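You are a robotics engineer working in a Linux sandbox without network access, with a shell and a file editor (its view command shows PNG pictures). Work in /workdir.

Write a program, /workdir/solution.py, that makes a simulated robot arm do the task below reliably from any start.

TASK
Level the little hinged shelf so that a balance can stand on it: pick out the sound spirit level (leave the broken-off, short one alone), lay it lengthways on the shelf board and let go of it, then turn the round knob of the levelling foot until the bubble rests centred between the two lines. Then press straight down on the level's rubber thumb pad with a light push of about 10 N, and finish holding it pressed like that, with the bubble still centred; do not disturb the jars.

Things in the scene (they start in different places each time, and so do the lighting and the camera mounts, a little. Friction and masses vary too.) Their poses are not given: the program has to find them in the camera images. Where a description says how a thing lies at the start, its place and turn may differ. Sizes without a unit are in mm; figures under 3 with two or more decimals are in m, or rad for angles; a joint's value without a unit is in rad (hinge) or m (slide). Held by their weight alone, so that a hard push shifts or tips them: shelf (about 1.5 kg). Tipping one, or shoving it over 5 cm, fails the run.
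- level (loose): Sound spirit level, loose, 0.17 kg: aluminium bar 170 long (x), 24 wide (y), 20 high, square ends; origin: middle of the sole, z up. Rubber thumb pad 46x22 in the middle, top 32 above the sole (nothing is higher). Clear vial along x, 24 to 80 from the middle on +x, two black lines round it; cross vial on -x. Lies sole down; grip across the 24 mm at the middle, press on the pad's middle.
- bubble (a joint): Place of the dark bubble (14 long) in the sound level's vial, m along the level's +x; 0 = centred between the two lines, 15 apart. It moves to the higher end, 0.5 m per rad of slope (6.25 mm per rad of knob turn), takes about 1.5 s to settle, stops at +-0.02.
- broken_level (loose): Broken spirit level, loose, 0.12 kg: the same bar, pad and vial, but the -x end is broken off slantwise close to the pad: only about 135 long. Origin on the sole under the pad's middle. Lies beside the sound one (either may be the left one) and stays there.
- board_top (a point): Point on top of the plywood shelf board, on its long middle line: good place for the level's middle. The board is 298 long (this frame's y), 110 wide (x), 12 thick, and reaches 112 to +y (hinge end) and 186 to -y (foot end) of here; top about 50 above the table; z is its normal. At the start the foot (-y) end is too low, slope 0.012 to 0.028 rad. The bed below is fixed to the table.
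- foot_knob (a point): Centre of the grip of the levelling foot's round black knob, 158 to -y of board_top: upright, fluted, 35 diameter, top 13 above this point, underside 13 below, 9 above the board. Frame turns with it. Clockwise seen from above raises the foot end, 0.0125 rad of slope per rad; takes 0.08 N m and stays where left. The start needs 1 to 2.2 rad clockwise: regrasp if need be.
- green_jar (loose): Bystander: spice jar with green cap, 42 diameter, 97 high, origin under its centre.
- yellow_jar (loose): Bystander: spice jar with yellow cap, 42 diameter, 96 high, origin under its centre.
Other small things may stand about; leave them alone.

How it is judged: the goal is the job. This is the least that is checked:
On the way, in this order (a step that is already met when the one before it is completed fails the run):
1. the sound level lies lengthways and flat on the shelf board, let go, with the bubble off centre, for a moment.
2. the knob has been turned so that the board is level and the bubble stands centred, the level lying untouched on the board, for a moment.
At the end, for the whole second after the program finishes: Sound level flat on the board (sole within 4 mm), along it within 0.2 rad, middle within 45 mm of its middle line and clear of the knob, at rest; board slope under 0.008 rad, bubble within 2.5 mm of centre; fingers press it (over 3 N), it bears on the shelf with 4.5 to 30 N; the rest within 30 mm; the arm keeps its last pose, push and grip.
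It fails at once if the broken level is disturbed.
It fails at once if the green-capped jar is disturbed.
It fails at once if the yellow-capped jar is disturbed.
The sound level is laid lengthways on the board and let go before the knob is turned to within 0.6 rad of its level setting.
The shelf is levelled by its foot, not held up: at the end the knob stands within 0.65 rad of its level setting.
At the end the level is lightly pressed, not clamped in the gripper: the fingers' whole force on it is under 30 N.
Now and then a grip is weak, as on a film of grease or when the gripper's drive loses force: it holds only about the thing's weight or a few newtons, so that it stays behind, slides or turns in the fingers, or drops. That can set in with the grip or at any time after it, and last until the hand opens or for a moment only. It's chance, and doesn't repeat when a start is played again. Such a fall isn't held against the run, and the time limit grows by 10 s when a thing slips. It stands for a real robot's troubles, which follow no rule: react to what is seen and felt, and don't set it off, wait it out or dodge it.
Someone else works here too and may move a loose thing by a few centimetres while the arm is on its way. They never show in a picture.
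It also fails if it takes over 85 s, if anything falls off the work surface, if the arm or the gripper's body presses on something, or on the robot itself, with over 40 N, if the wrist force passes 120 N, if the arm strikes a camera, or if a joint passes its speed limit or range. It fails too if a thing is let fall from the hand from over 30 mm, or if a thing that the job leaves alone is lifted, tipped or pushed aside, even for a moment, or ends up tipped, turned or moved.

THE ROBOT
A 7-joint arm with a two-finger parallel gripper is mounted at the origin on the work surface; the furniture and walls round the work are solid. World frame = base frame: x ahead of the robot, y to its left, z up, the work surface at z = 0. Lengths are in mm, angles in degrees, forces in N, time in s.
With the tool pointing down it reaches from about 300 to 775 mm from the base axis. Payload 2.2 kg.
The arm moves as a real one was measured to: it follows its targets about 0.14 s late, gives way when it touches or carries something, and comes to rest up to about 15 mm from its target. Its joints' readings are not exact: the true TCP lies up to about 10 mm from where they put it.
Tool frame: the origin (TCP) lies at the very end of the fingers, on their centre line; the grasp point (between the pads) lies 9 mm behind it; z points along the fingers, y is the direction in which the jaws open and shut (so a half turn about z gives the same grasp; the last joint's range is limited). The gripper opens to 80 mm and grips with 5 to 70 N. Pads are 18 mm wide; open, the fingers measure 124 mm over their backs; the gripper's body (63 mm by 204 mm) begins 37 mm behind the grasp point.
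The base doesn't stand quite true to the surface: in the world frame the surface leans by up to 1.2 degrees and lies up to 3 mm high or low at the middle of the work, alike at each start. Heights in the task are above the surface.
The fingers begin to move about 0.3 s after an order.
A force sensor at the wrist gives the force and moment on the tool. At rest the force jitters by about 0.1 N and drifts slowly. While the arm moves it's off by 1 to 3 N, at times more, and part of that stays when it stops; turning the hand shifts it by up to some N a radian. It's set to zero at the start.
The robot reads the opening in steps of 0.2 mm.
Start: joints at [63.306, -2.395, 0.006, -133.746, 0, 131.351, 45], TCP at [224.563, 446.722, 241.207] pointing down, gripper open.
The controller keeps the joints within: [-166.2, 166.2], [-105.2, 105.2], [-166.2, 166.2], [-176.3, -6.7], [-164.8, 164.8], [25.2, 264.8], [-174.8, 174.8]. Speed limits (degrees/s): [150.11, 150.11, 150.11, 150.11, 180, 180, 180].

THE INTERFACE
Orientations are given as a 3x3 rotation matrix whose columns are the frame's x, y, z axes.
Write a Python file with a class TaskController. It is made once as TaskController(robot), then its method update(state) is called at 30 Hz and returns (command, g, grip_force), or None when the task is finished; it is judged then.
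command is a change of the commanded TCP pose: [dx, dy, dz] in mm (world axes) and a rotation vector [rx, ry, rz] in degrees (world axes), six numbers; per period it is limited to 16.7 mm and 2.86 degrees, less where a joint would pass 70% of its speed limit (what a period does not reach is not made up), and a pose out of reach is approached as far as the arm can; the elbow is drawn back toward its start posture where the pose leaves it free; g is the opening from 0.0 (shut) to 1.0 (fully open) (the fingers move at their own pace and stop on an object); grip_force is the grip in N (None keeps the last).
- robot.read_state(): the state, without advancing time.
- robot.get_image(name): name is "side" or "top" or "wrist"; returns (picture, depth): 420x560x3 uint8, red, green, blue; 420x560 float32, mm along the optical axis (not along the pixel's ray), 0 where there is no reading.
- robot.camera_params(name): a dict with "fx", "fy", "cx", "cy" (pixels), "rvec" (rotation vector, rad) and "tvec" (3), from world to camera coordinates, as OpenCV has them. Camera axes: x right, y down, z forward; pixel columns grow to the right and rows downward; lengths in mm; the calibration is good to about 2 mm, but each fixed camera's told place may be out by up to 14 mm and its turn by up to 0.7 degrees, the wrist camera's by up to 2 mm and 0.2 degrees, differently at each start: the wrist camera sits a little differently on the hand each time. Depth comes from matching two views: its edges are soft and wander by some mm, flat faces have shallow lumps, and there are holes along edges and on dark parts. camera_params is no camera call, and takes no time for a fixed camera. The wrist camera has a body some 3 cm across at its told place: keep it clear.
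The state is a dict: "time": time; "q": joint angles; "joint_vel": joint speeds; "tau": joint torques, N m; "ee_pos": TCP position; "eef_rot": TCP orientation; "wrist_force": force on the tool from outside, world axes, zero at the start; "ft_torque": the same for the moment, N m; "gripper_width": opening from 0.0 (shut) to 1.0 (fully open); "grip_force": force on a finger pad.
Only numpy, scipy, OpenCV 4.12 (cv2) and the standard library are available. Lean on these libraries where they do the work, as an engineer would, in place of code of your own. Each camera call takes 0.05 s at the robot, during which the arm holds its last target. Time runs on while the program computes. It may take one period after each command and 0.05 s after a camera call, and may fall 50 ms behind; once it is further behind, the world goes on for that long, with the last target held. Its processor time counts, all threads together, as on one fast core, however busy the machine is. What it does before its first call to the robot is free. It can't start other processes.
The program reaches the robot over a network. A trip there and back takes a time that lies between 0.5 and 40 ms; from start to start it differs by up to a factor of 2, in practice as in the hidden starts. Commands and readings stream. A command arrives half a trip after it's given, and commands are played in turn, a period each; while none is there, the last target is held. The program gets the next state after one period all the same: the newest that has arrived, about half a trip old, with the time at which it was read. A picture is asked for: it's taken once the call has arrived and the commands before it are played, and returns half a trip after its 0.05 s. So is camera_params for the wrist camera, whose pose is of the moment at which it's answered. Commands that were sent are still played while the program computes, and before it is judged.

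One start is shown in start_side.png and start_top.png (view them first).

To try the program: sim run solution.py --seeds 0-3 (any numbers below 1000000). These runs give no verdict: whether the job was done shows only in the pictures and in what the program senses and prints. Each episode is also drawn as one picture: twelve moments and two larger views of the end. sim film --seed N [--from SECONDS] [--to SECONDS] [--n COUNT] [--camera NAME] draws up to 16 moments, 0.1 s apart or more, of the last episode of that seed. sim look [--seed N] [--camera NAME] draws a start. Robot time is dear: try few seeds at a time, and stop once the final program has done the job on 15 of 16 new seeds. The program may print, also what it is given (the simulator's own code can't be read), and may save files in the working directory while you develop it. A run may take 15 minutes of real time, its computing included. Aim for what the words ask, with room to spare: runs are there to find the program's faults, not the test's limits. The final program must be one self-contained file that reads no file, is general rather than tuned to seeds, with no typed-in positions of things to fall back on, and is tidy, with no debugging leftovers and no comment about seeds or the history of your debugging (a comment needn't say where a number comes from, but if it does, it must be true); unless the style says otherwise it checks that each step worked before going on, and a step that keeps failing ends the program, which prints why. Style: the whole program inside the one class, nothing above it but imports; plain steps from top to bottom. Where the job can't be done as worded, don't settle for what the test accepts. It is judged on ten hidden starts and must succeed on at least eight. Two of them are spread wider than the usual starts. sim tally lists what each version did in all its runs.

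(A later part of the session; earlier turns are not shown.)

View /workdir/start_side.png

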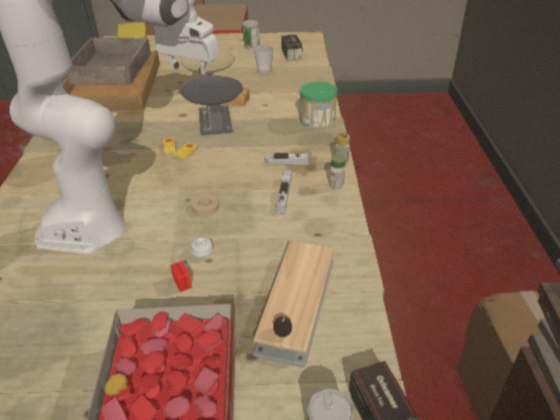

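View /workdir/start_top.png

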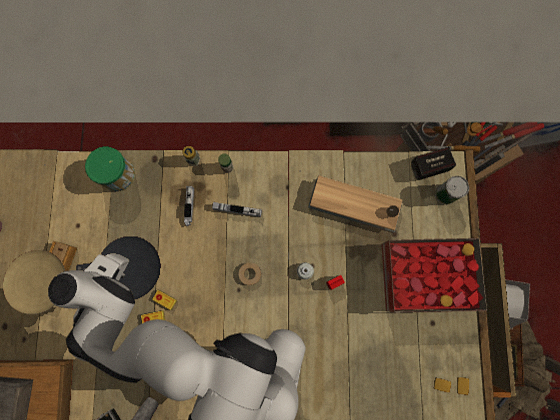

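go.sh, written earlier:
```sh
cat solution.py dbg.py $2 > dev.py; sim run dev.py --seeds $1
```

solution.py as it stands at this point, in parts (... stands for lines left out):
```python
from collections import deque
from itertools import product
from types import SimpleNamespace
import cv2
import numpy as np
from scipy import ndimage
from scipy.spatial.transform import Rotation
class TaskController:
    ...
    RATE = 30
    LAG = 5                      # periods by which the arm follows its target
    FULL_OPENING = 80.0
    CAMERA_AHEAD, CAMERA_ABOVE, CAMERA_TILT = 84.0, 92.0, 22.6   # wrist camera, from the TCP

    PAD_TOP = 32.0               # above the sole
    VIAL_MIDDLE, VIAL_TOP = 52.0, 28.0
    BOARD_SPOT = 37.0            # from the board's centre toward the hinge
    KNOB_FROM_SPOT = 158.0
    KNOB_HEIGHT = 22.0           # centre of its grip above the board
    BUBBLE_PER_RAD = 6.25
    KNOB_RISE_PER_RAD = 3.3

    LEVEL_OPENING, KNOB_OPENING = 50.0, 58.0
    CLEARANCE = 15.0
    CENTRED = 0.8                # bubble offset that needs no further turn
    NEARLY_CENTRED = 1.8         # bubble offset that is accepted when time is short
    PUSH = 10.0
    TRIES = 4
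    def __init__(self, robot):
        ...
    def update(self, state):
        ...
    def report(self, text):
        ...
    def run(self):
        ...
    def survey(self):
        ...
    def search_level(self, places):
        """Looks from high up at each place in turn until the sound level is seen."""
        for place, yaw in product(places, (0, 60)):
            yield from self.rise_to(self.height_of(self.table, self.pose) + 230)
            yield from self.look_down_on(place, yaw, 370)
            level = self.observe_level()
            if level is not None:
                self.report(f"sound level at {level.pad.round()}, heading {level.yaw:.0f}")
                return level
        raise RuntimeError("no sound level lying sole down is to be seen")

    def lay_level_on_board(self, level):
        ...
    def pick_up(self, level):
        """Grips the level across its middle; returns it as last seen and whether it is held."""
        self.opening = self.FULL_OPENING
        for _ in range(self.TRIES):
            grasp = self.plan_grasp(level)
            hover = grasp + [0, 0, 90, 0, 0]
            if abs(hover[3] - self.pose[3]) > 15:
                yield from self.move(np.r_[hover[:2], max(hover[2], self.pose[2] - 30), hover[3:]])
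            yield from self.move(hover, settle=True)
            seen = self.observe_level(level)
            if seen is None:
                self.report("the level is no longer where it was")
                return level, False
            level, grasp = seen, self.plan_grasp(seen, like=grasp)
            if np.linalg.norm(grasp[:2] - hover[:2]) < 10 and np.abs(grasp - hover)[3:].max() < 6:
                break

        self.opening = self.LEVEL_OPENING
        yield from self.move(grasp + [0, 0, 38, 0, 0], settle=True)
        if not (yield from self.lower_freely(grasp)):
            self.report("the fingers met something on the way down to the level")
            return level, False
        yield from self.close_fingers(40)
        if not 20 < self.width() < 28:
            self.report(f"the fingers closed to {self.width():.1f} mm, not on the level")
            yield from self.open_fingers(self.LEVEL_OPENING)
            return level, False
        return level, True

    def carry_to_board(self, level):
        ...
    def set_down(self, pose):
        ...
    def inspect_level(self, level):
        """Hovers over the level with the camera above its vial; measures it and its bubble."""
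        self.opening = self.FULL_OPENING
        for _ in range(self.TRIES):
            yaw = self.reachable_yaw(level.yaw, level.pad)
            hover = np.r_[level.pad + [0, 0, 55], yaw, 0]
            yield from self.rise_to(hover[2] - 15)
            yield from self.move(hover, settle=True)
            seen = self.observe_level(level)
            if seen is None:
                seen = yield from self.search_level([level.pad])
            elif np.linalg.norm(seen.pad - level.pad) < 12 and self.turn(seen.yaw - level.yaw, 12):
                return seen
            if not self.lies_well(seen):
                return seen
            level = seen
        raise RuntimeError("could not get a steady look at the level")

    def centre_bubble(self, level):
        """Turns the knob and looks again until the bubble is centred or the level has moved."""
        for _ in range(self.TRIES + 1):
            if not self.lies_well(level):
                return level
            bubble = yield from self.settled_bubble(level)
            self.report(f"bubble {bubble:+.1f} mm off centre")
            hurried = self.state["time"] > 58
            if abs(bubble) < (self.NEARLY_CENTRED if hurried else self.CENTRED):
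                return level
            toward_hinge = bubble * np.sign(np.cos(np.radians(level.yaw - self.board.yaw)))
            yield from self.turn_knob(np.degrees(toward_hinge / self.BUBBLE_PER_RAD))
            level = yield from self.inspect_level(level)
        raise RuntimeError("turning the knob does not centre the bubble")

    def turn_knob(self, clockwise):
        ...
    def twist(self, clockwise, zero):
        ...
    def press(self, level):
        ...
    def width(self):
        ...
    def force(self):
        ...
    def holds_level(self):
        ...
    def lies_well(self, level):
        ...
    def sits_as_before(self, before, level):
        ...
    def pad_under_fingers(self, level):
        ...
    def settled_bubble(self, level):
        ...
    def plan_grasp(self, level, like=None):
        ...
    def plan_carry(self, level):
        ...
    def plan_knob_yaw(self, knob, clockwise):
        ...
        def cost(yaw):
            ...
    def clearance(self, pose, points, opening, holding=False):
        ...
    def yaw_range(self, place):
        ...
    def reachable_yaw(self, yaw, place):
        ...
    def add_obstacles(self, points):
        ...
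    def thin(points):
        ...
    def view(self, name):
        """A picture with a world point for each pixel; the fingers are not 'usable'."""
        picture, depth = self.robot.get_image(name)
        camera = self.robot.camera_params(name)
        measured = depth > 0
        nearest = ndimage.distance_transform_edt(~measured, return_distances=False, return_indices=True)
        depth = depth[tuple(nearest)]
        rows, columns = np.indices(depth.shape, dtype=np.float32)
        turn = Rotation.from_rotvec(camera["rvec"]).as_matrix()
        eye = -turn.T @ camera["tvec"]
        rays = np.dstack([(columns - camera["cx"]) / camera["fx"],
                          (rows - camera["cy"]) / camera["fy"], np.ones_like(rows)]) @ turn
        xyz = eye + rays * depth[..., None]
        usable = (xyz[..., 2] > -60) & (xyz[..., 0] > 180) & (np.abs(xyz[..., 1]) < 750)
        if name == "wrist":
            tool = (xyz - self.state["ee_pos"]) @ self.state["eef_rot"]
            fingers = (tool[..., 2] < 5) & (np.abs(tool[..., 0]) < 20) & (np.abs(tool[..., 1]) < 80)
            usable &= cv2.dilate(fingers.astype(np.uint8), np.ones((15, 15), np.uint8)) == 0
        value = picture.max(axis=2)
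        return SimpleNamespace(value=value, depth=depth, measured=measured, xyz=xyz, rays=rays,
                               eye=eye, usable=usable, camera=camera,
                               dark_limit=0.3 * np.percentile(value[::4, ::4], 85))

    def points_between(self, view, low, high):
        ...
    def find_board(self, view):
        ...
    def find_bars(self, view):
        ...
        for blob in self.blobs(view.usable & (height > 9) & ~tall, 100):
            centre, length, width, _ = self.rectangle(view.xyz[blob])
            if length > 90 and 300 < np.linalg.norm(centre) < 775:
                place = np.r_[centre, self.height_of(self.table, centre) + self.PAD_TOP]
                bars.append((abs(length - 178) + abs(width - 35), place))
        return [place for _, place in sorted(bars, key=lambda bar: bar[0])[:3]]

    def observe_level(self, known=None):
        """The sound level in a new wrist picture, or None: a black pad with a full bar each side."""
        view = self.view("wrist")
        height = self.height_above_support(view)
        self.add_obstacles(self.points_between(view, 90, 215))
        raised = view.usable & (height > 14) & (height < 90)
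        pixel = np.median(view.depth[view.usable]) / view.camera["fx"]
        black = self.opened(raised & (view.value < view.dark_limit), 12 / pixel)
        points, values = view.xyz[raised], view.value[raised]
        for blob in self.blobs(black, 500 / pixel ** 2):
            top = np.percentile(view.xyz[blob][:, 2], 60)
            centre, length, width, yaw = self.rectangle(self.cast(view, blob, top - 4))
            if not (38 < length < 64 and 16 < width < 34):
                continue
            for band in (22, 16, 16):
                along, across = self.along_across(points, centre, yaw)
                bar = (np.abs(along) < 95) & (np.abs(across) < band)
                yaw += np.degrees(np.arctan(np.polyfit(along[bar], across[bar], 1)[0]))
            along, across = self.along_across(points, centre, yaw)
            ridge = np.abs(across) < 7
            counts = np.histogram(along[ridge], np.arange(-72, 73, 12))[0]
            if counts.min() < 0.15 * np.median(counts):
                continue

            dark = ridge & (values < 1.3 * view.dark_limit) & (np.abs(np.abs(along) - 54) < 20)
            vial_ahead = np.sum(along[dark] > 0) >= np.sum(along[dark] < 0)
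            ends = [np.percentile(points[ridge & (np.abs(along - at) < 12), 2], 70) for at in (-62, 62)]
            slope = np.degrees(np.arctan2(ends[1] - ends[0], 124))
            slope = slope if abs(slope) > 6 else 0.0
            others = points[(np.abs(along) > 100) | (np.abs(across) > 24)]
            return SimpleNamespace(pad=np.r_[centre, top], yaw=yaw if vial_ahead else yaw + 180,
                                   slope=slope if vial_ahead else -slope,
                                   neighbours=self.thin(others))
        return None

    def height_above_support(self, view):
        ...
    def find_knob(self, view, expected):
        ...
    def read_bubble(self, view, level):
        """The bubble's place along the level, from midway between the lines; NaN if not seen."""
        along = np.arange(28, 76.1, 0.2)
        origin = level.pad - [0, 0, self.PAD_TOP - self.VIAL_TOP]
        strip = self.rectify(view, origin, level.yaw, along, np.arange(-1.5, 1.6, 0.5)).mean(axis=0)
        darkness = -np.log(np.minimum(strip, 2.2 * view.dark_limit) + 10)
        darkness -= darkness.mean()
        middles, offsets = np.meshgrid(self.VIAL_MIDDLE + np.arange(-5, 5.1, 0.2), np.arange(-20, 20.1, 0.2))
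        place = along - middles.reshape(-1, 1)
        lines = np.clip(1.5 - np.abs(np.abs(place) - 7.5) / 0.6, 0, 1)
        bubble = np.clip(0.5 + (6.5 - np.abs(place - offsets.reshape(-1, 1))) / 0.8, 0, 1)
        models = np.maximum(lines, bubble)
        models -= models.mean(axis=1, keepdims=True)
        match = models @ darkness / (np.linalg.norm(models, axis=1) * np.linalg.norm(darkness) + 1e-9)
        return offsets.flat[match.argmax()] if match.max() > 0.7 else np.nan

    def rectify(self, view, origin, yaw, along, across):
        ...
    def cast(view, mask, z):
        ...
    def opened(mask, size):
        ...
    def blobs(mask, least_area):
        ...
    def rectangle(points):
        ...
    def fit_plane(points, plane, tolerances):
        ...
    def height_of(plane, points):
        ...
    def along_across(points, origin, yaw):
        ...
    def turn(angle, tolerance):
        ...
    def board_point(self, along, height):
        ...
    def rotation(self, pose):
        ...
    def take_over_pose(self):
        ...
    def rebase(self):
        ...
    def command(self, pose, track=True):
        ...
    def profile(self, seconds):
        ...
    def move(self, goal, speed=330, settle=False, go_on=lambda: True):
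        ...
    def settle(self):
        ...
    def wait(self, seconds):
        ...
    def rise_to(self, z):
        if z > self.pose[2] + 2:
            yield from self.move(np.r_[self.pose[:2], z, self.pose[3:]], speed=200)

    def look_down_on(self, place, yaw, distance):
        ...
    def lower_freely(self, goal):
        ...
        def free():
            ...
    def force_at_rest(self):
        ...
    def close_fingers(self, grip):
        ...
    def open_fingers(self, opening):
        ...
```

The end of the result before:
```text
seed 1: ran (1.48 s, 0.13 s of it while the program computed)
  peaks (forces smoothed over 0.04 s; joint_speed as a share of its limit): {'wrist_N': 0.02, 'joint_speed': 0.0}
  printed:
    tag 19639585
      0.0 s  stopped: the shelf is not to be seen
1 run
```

```bash
cd /workdir; cat > off.py <<'E'
import pickle,glob,numpy as np,cv2,sys
from solution import TaskController as T
class R:
    def get_image(s,n): return s.r[1],s.r[2]
    def camera_params(s,n): return s.r[3]
def mk(r,t=None):
    if t is None: t=T(R())
    t.robot.r=r; t.state=r[4]; return t
if __name__=='__main__':
  for f in sorted(glob.glob('d/top*')):
    t=mk(pickle.load(open(f,'rb'))[0]); v=t.view('top')
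    t.table=t.fit_plane(v.xyz[v.usable],t.table,(40,15,6,4)); print(t.table,np.median(v.depth[v.usable]))
    try: print(t.find_board(v))
    except Exception as e: print(e)
    print(np.round(t.find_bars(v)).tolist())
E
python3 off.py
```

```text
[-9.24142084e-03  2.24483775e-03  8.81928108e+00] 933.10657
the shelf is not to be seen
[[595.0, 320.0, 36.0], [497.0, 195.0, 37.0]]
[-0.01365656  0.00682983  2.11354458] 160.44173
the shelf is not to be seen
[[498.0, 310.0, 29.0], [459.0, 217.0, 29.0]]
[-1.56537515e-02 -9.97005598e-03  1.08158909e+01] 179.45744
the shelf is not to be seen
[[534.0, 290.0, 32.0], [500.0, 135.0, 34.0]]
[-1.66577412e-02  3.60253372e-04 -6.98904685e+00] 159.9292
the shelf is not to be seen
[[513.0, 321.0, 17.0], [532.0, 171.0, 16.0]]
[-1.35974639e-02 -1.79049459e-03 -4.48497647e+00] 953.3358
the shelf is not to be seen
[[554.0, 102.0, 20.0], [466.0, 316.0, 21.0]]
[-0.00242005 -0.00112102 -0.06016119] 156.09785
the shelf is not to be seen
[[513.0, 417.0, 30.0], [505.0, 181.0, 31.0]]
[-0.00990825 -0.0091406   5.64324482] 196.72687
the shelf is not to be seen
[[541.0, 78.0, 32.0], [525.0, 310.0, 30.0]]
[-1.32565833e-02 -2.16986154e-03  1.43114635e+01] 1292.3007
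namespace(centre=array([ 464.40353394, -172.36923218,   56.80701956]), yaw=98.50909614562988, plane=array([-1.97248585e-02,  1.52862747e-02,  6.86021970e+01]))
[[449.0, 134.0, 40.0], [460.0, 295.0, 40.0]]
```

```bash
cd /workdir; sed -i 's/usable = (xyz\[..., 2\] > -60) & (xyz\[..., 0\] > 180) & (np.abs(xyz\[..., 1\]) < 750)/usable = cv2.inRange(xyz, (180, -750, -60), (900, 750, 260)) > 0/' solution.py; python3 off.py | grep -c namespace; sh go.sh 1
```

```text
8
seed 1: ran (35.7 s, 0.39 s of it while the program computed)
  peaks (forces smoothed over 0.04 s; joint_speed as a share of its limit): {'wrist_N': 2.86, 'joint_speed': 0.56}
  printed:
    tag 19659021
      2.6 s  shelf at [576.  -5.  44.], heading 104
      4.4 s  sound level at [506. 285.  27.], heading 197
     19.3 s  level set down on the board
     34.2 s  stopped: could not get a steady look at the level
seed 1 drawn, picture: /workdir/pics/film_12_1.png
1 run
```

```bash
cd /workdir; cat > show.py <<'E'
import pickle,sys,cv2,numpy as np
rec,log,bub=pickle.load(open(f'd/run{sys.argv[1]}.pk','rb'))
I=[]
for i,r in enumerate(rec):
    im=np.ascontiguousarray(r[1][...,::-1]); cv2.putText(im,f"{i} t={r[4]['time']:.1f} {r[5][:2]}",(5,15),0,.5,(255,0,0),1); I.append(im)
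if len(sys.argv)>2: I=[I[int(k)] for k in sys.argv[2:]]
while len(I)%4: I.append(I[0]*0)
cv2.imwrite('m.png',np.vstack([np.hstack(I[k:k+4]) for k in range(0,len(I),4)]))
E
cat > tl.py <<'E'
import pickle,sys,numpy as np
np.set_printoptions(suppress=True,linewidth=200)
rec,log,bub=pickle.load(open(f'd/run{sys.argv[1]}.pk','rb'))
a,b,k=(float(sys.argv[2]),float(sys.argv[3]),int(sys.argv[4])) if len(sys.argv)>2 else (0,0,1)
last=None
for i,(st,p,n) in enumerate(log):
    if (n!=last and b==0) or (a<=st['time']<=b and i%k==0):
        print(f"{st['time']:.2f}",p.round(1),(st['ee_pos']-p[:3]).round(1),st['wrist_force'].round(1),round(st['gripper_width']*80,1),round(st['grip_force'],1),round(st['q'][6]),'/'.join(n[-3:]))
    last=n
E
python3 show.py 19659021; python3 tl.py 19659021
```

View /workdir/m.png

```text
0.00 [224.9 446.7 241.2  63.3   0. ] [-0.   0.1 -0. ] [0. 0. 0.] 80.0 0.0 45 survey/look_down_on/move
2.17 [530.4   9.6 265.8  14.2  22.6] [-11.4   2.5  -1.3] [ 0.6 -0.4 -0.7] 80.0 0.0 28 survey/look_down_on/wait
2.57 [530.4   9.6 265.8  14.2  22.6] [-1.7  0.9 -4.8] [-0.5  0.5 -0.4] 80.0 0.0 28 search_level/look_down_on/move
4.04 [458.2 285.9 283.4  -0.   22.6] [ -6.9 -11.8   8. ] [-1.1  1.9  0.2] 80.0 0.0 93 search_level/look_down_on/wait
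4.44 [458.2 285.9 283.3   0.   22.6] [-2.  -8.2  4.5] [-0.5  0.1 -0.3] 80.0 0.0 94 lay_level_on_board/pick_up/move
6.32 [505.5 284.9  88.9  17.2  -0. ] [-2.6 -1.1 -6.4] [-0.5  0.2 -2.4] 80.0 0.0 57 pick_up/move/settle
7.32 [505.5 284.9  88.9  17.2  -0. ] [ 3.2  1.5 -0.1] [-0.2 -0.1  0.2] 80.0 0.0 57 move/settle/wait
7.45 [505.5 284.9  88.9  17.2  -0. ] [2.9 1.3 0.2] [-0.2 -0.   0.2] 80.0 0.0 57 lay_level_on_board/pick_up/move
8.17 [506.3 283.4  38.3  17.3  -0. ] [-6.6 -3.8 14.7] [ 0.3 -0.1 -0.7] 54.6 0.0 57 pick_up/move/settle
9.00 [506.3 283.4  38.3  17.3  -0. ] [0.6 0.2 0.8] [-0.3  0.1 -0.1] 50.0 0.0 57 move/settle/wait
9.13 [506.3 283.4  38.2  17.3  -0. ] [ 0.5 -0.  -0.5] [-0.2 -0.  -0. ] 50.0 0.0 57 pick_up/lower_freely/move
10.53 [506.3 283.4   0.3  17.3   0. ] [ 0.4  0.2 -0.5] [ 0.1  0.4 -0.2] 50.0 0.0 57 lay_level_on_board/pick_up/lower_freely
11.20 [506.3 283.4   0.3  17.3   0. ] [ 1.   0.5 -0.8] [0.3 0.2 0.1] 50.0 0.0 57 pick_up/close_fingers/wait
11.97 [506.3 283.4   0.3  17.3   0. ] [ 1.1  0.4 -0.8] [ 0.1 -0.2  0.2] 23.7 40.0 57 lay_level_on_board/carry_to_board/move
15.01 [566.4  30.8  71.7 104.5   0. ] [-8.  -1.5  2.4] [ 0.3 -2.  -1.5] 23.7 40.0 -51 carry_to_board/move/settle
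15.81 [566.4  30.8  71.7 104.5   0. ] [-0.4 -0.5  0.6] [ 0.3  0.6 -2.2] 23.7 40.0 -53 move/settle/wait
15.94 [566.4  30.8  71.7 104.5   0. ] [ 0.5 -1.4 -1. ] [ 0.1  0.3 -1.8] 23.7 40.0 -53 set_down/force_at_rest/wait
16.14 [566.4  30.8  70.2 104.5   0. ] [ 1.1 -1.6 -0. ] [-0.2  0.2 -1.7] 23.7 20.0 -53 lay_level_on_board/carry_to_board/set_down
17.98 [566.4  30.8  43.9 104.5   0. ] [0.5 0.2 5.4] [-0.7  0.7  1.8] 23.7 19.6 -54 set_down/open_fingers/wait
18.57 [567.5  31.   46.8 104.5   0. ] [ 0.  0. -0.] [ 0.1  0.5 -0.2] 47.9 0.0 -54 set_down/rise_to/move
19.34 [567.5  31.  107.7 104.5   0. ] [ 9.4  0.1 -5.6] [0.5 0.5 0.8] 50.0 0.0 -55 inspect_level/rise_to/move
19.84 [567.5  31.  115.7 104.5   0. ] [ 1.5 -0.1 -5.6] [ 0.1 -0.1 -0.2] 65.6 0.0 -55 lay_level_on_board/inspect_level/move
22.68 [566.4  30.9 130.7 -75.5  -0. ] [-0.3  0.2  0. ] [-0.2  0.6  0.2] 80.0 0.0 117 inspect_level/move/settle
22.84 [566.4  30.9 130.7 -75.5  -0. ] [-0.6  0.3  0.1] [-0.   0.6  0.3] 80.0 0.0 119 move/settle/wait
22.98 [566.4  30.9 130.7 -75.5  -0. ] [-0.8  0.8  0. ] [-0.1  0.5  0.2] 80.0 0.0 119 lay_level_on_board/inspect_level/move
25.86 [568.1  34.  133.2 104.1  -0. ] [-0.4 -0.5  2.7] [ 0.3  0.7 -0. ] 80.0 0.0 -51 inspect_level/move/settle
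26.86 [568.1  34.  133.2 104.1  -0. ] [-0.  -1.4 -0.1] [0.3 0.3 0.2] 80.0 0.0 -53 move/settle/wait
26.99 [568.1  34.  133.2 104.1  -0. ] [ 0.3 -1.4 -0.1] [ 0.4  0.4 -0. ] 80.0 0.0 -53 lay_level_on_board/inspect_level/move
29.93 [566.4  30.5 132.7 -75.8  -0. ] [-0.7  0.3  0.6] [-0.2  0.5  0. ] 80.0 0.0 118 inspect_level/move/settle
30.10 [566.4  30.5 132.7 -75.8  -0. ] [-0.7  0.4  0.6] [-0.7  0.5  0.3] 80.0 0.0 120 move/settle/wait
30.23 [566.4  30.5 132.7 -75.8  -0. ] [-0.7  0.5  0.6] [-0.5  0.7  0.1] 80.0 0.0 120 lay_level_on_board/inspect_level/move
33.12 [568.1  34.  133.2 104.1   0. ] [ 0.5 -0.3  1.4] [-0.2  0.2 -0.3] 80.0 0.0 -51 inspect_level/move/settle
34.12 [568.1  34.  133.2 104.1   0. ] [-0.3 -1.4  0.1] [ 0.2  0.4 -0. ] 80.0 0.0 -53 move/settle/wait
34.25 [568.1  34.  133.2 104.1   0. ] [-0.4 -1.6 -0.2] [0.3 0.2 0.2] 80.0 0.0 -53 run
```

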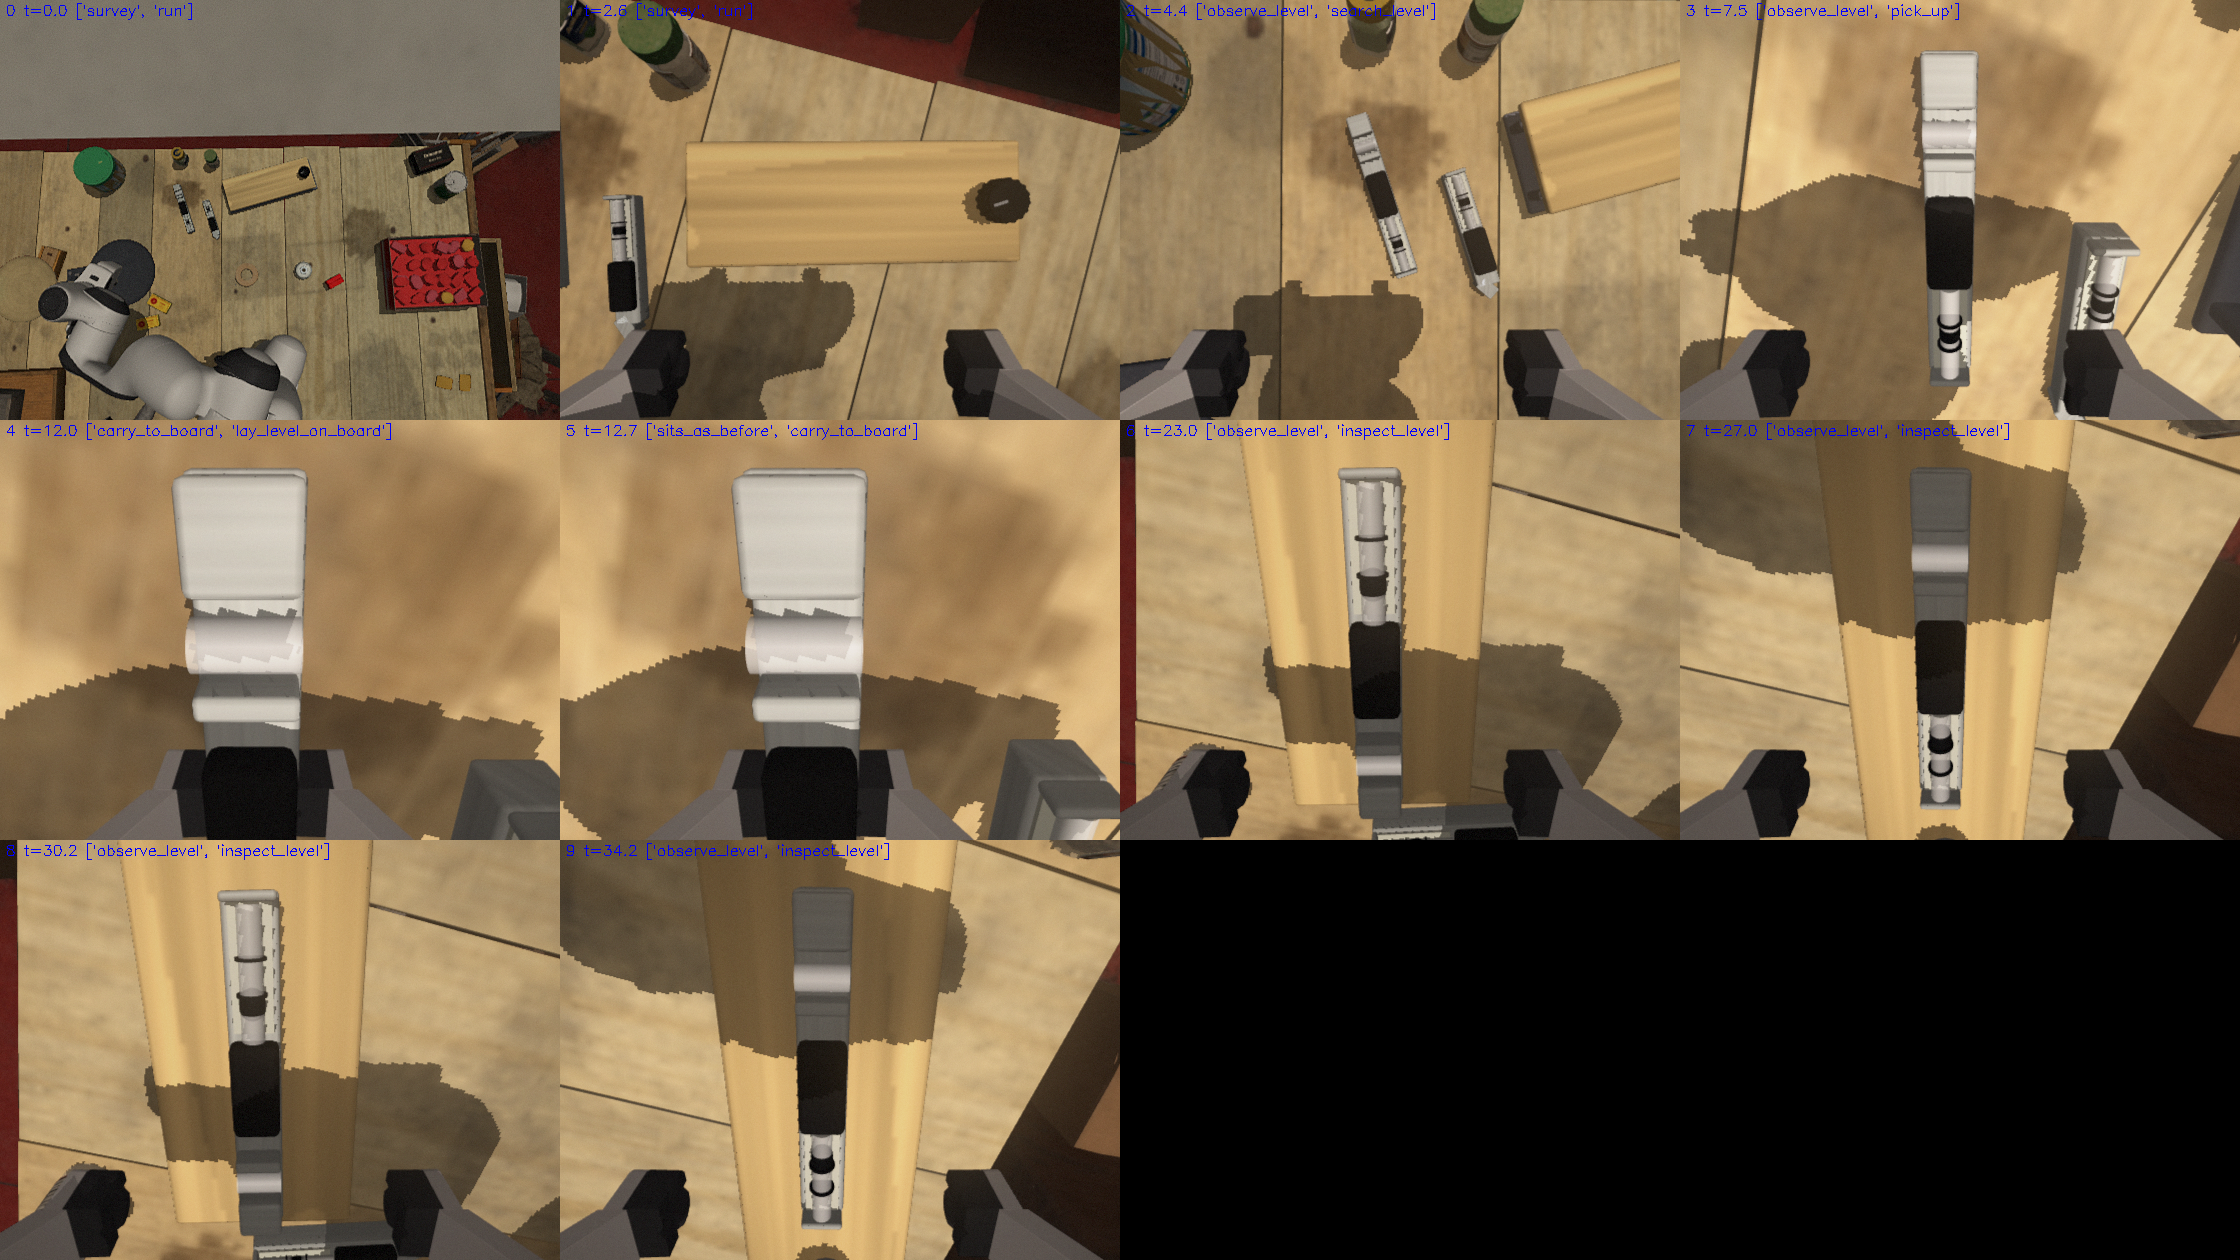

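```bash
cd /workdir; cat > z.py <<'E'
import pickle,cv2,numpy as np
rec,log,bub=pickle.load(open('d/run19659021.pk','rb'))
A=[rec[6][1][40:220,210:300],rec[3][1][230:410,225:315],rec[7][1][230:410,215:305]]
cv2.imwrite('m.png',cv2.resize(np.hstack(A)[...,::-1],None,fx=6,fy=6,interpolation=cv2.INTER_CUBIC))
print(rec[6][1][40:220,252].max(1)); print(rec[7][1][40:400:3,260].max(1))
E
python3 z.py
```

View /workdir/m.png

```text
[205 204 205 203 201 201 205 171 160 170 181 187 186 180 172 160 146 136
 116 107 113 119 153 173 196 201 199 202 203 189 178 180 177 177 174 177
 181 174 175 179 181 178 177 180 177 181 179 180 179 178 182 178 180 180
 181 180 178 180 181 179 182 180 181 182 181 181 182 180 182 180 181 181
 182 182 174 161 156 141  84  59  58  68 160 182 182 181 179 181 181 180
 183 181 182 183 182 185 183 180 180 182 185 181 181 180 182 181 182 171
 157 157 157 158 158 160 158 160  98  56  54  51  53  54  52  52  48  53
  49  48  45  51  51  49  50  44  44  46  59 138 157 155 155 167 179 184
 179 186 181 182 182 181 181 178 180 181 178 177 176 175 176 177 176 166
 156 159 158 129  66  30  36  39  40  37  40  35  37  37  32  34  38  34]
[100 101 101  85  81  89  89  88  91  95  87  85  92  94  91  91  93  88
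  91  94  91  91  93  85  93  96  95  97 103 133 151 171 182 190 189 180
 165 134  88  76  78  86  93  95  90  84  95  94  95  92  94  90  88  95
  29  29  26  27  33  27  32  29  28  27  25  27  26  25  26  29  23  15
  23  34  31  28  31  27  34  30  30  30  29  30  31  85 176 193 169 164
 162 164 169  56  21  14  20  12 121 191 169 164 164 167 130  15 190 189
 192 212 182 180 175 180 126 144 178 218 221 218]
```

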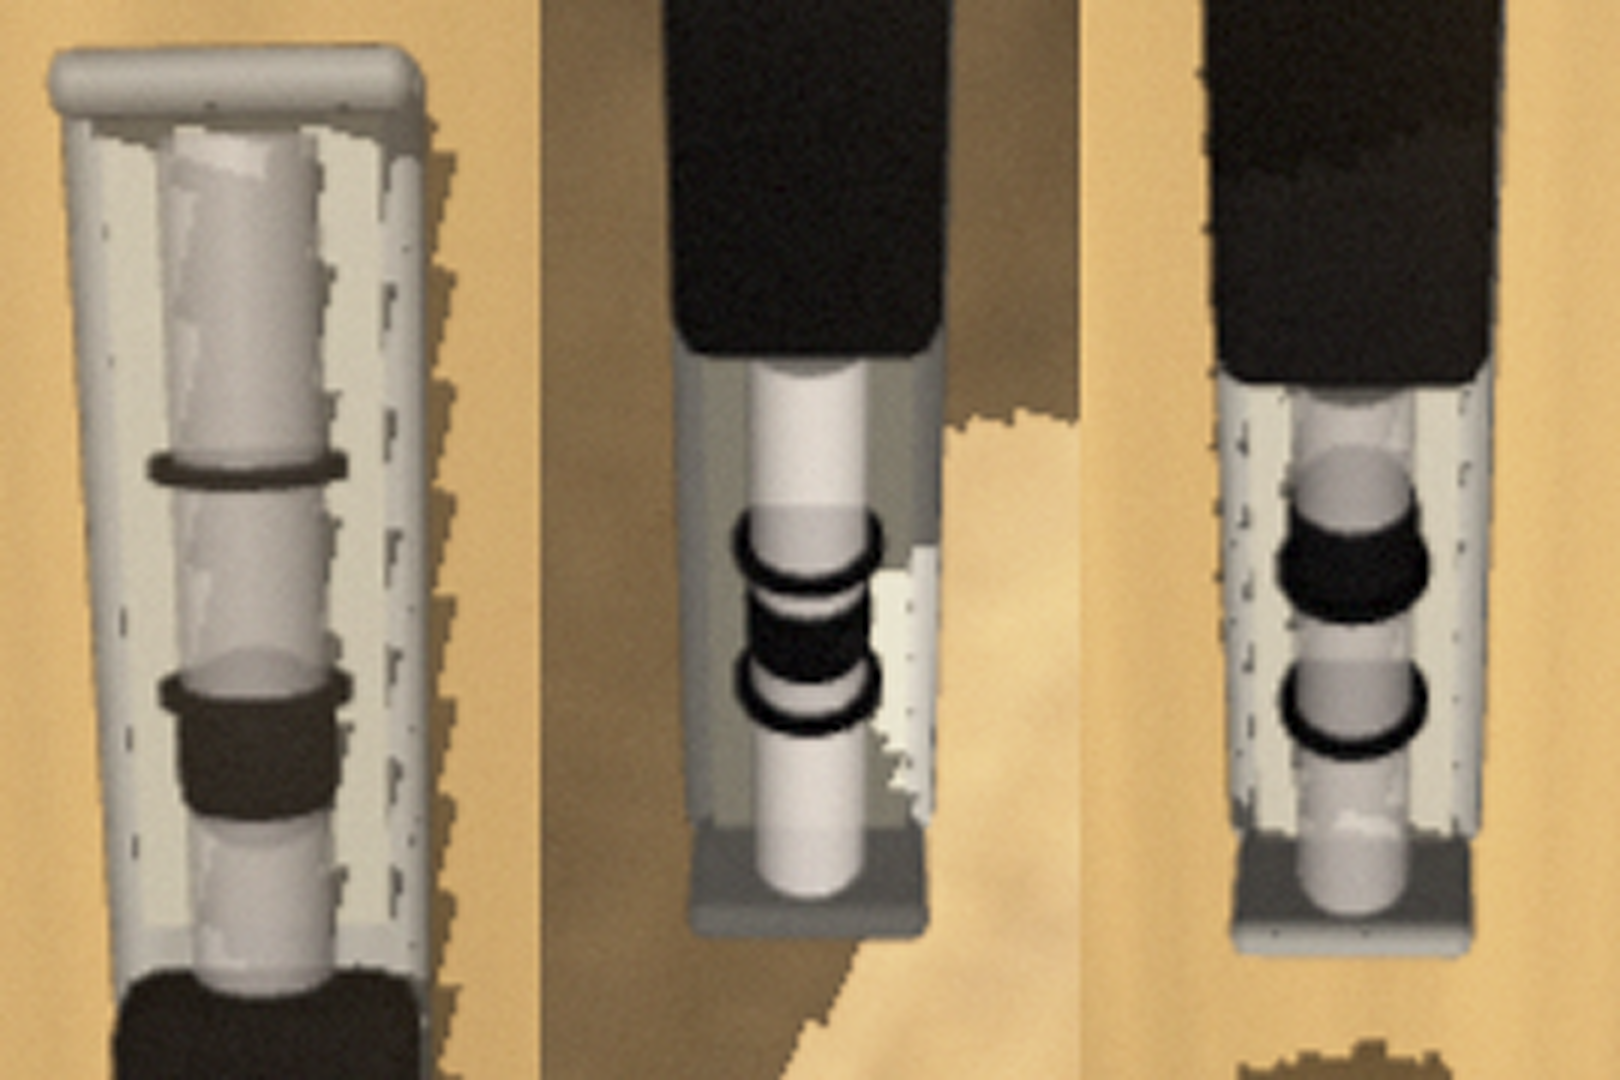

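```bash
cd /workdir; python3 - <<'E'
s=open('solution.py').read()
def rep(a,b):
    global s
    assert s.count(a)==1,a
    s=s.replace(a,b)
rep('''            dark = ridge & (values < 1.3 * view.dark_limit) & (np.abs(np.abs(along) - 54) < 20)
            vial_ahead = np.sum(along[dark] > 0) >= np.sum(along[dark] < 0)
''','''            # The vial's bubble and lines are darker than anything at the other end.
            ahead, behind = (np.percentile(values[(np.abs(across) < 4) & (np.abs(along - at) < 19)], 8)
                             for at in (53, -53))
            vial_ahead = ahead < behind
''')
rep('''        darkness = -np.log(np.minimum(strip, 2.2 * view.dark_limit) + 10)
''','''        darkness = -np.clip(strip / (np.percentile(strip, 70) + 1), 0.35, 0.8)
''')
rep("        bubble = np.clip(0.5 + (6.5 - np.abs(place - offsets.reshape(-1, 1))) / 0.8, 0, 1)","        bubble = np.clip(0.5 + (self.BUBBLE_CORE / 2 - np.abs(place - offsets.reshape(-1, 1))) / 0.6, 0, 1)")
rep("lines = np.clip(1.5 - np.abs(np.abs(place) - 7.5) / 0.6, 0, 1)","lines = np.clip(0.5 + (0.75 - np.abs(np.abs(place) - 7.5)) / 0.6, 0, 1)")
rep("    BUBBLE_PER_RAD","    BUBBLE_CORE = 7.2            # length of the part of the bubble that shows black\n    BUBBLE_PER_RAD")
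rep("self.look_down_on(place, yaw, 370)","self.look_down_on(place + [25, 0, 0], yaw, 380)")
rep("observe_level(self, known=None)","observe_level(self)")
s=s.replace("observe_level(level)","observe_level()")
rep("self.move(np.r_[self.pose[:2], z, self.pose[3:]], speed=200)","self.move(np.r_[self.pose[:2], z, self.pose[3:]], speed=200 if z > self.pose[2] + 80 else 90)")
rep("            yield from self.rise_to(hover[2] - 15)","            yield from self.rise_to(hover[2] - 30)")
open('solution.py','w').write(s)
E
sh go.sh 1-2
```

```text
seed 1: ran (48.78 s, 0.57 s of it while the program computed)
  peaks (forces smoothed over 0.04 s; joint_speed as a share of its limit): {'wrist_N': 10.31, 'joint_speed': 0.55}
  printed:
    tag 19734778
      2.5 s  shelf at [576.  -4.  44.], heading 105
      4.3 s  sound level at [505. 285.  27.], heading 197
     19.8 s  level set down on the board
     23.4 s  bubble -12.0 mm off centre
     33.6 s  knob turned 110 degrees clockwise
     37.6 s  bubble +0.2 mm off centre
     47.3 s  pressing with 9.6 N, bubble +0.4 mm off centre
     47.3 s  done
seed 2: ran (63.42 s, 1.16 s of it while the program computed)
  peaks (forces smoothed over 0.04 s; joint_speed as a share of its limit): {'wrist_N': 10.3, 'joint_speed': 0.67}; upsets: ['level was moved 19 mm at 6.9 s']
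  printed:
    tag 19734792
      2.9 s  shelf at [ 611. -118.   44.], heading 75
      5.1 s  sound level at [582. 303.  26.], heading 48
     24.6 s  level set down on the board
     27.0 s  bubble +10.8 mm off centre
     36.5 s  knob turned 99 degrees clockwise
     40.7 s  bubble -0.8 mm off centre
     47.8 s  knob turned -7 degrees clockwise
     51.9 s  bubble -0.2 mm off centre
     61.9 s  pressing with 9.3 N, bubble -0.0 mm off centre
     61.9 s  done
seed 1 drawn, picture: /workdir/pics/film_14_1.png
seed 2 drawn, picture: /workdir/pics/film_14_2.png
2 run
```

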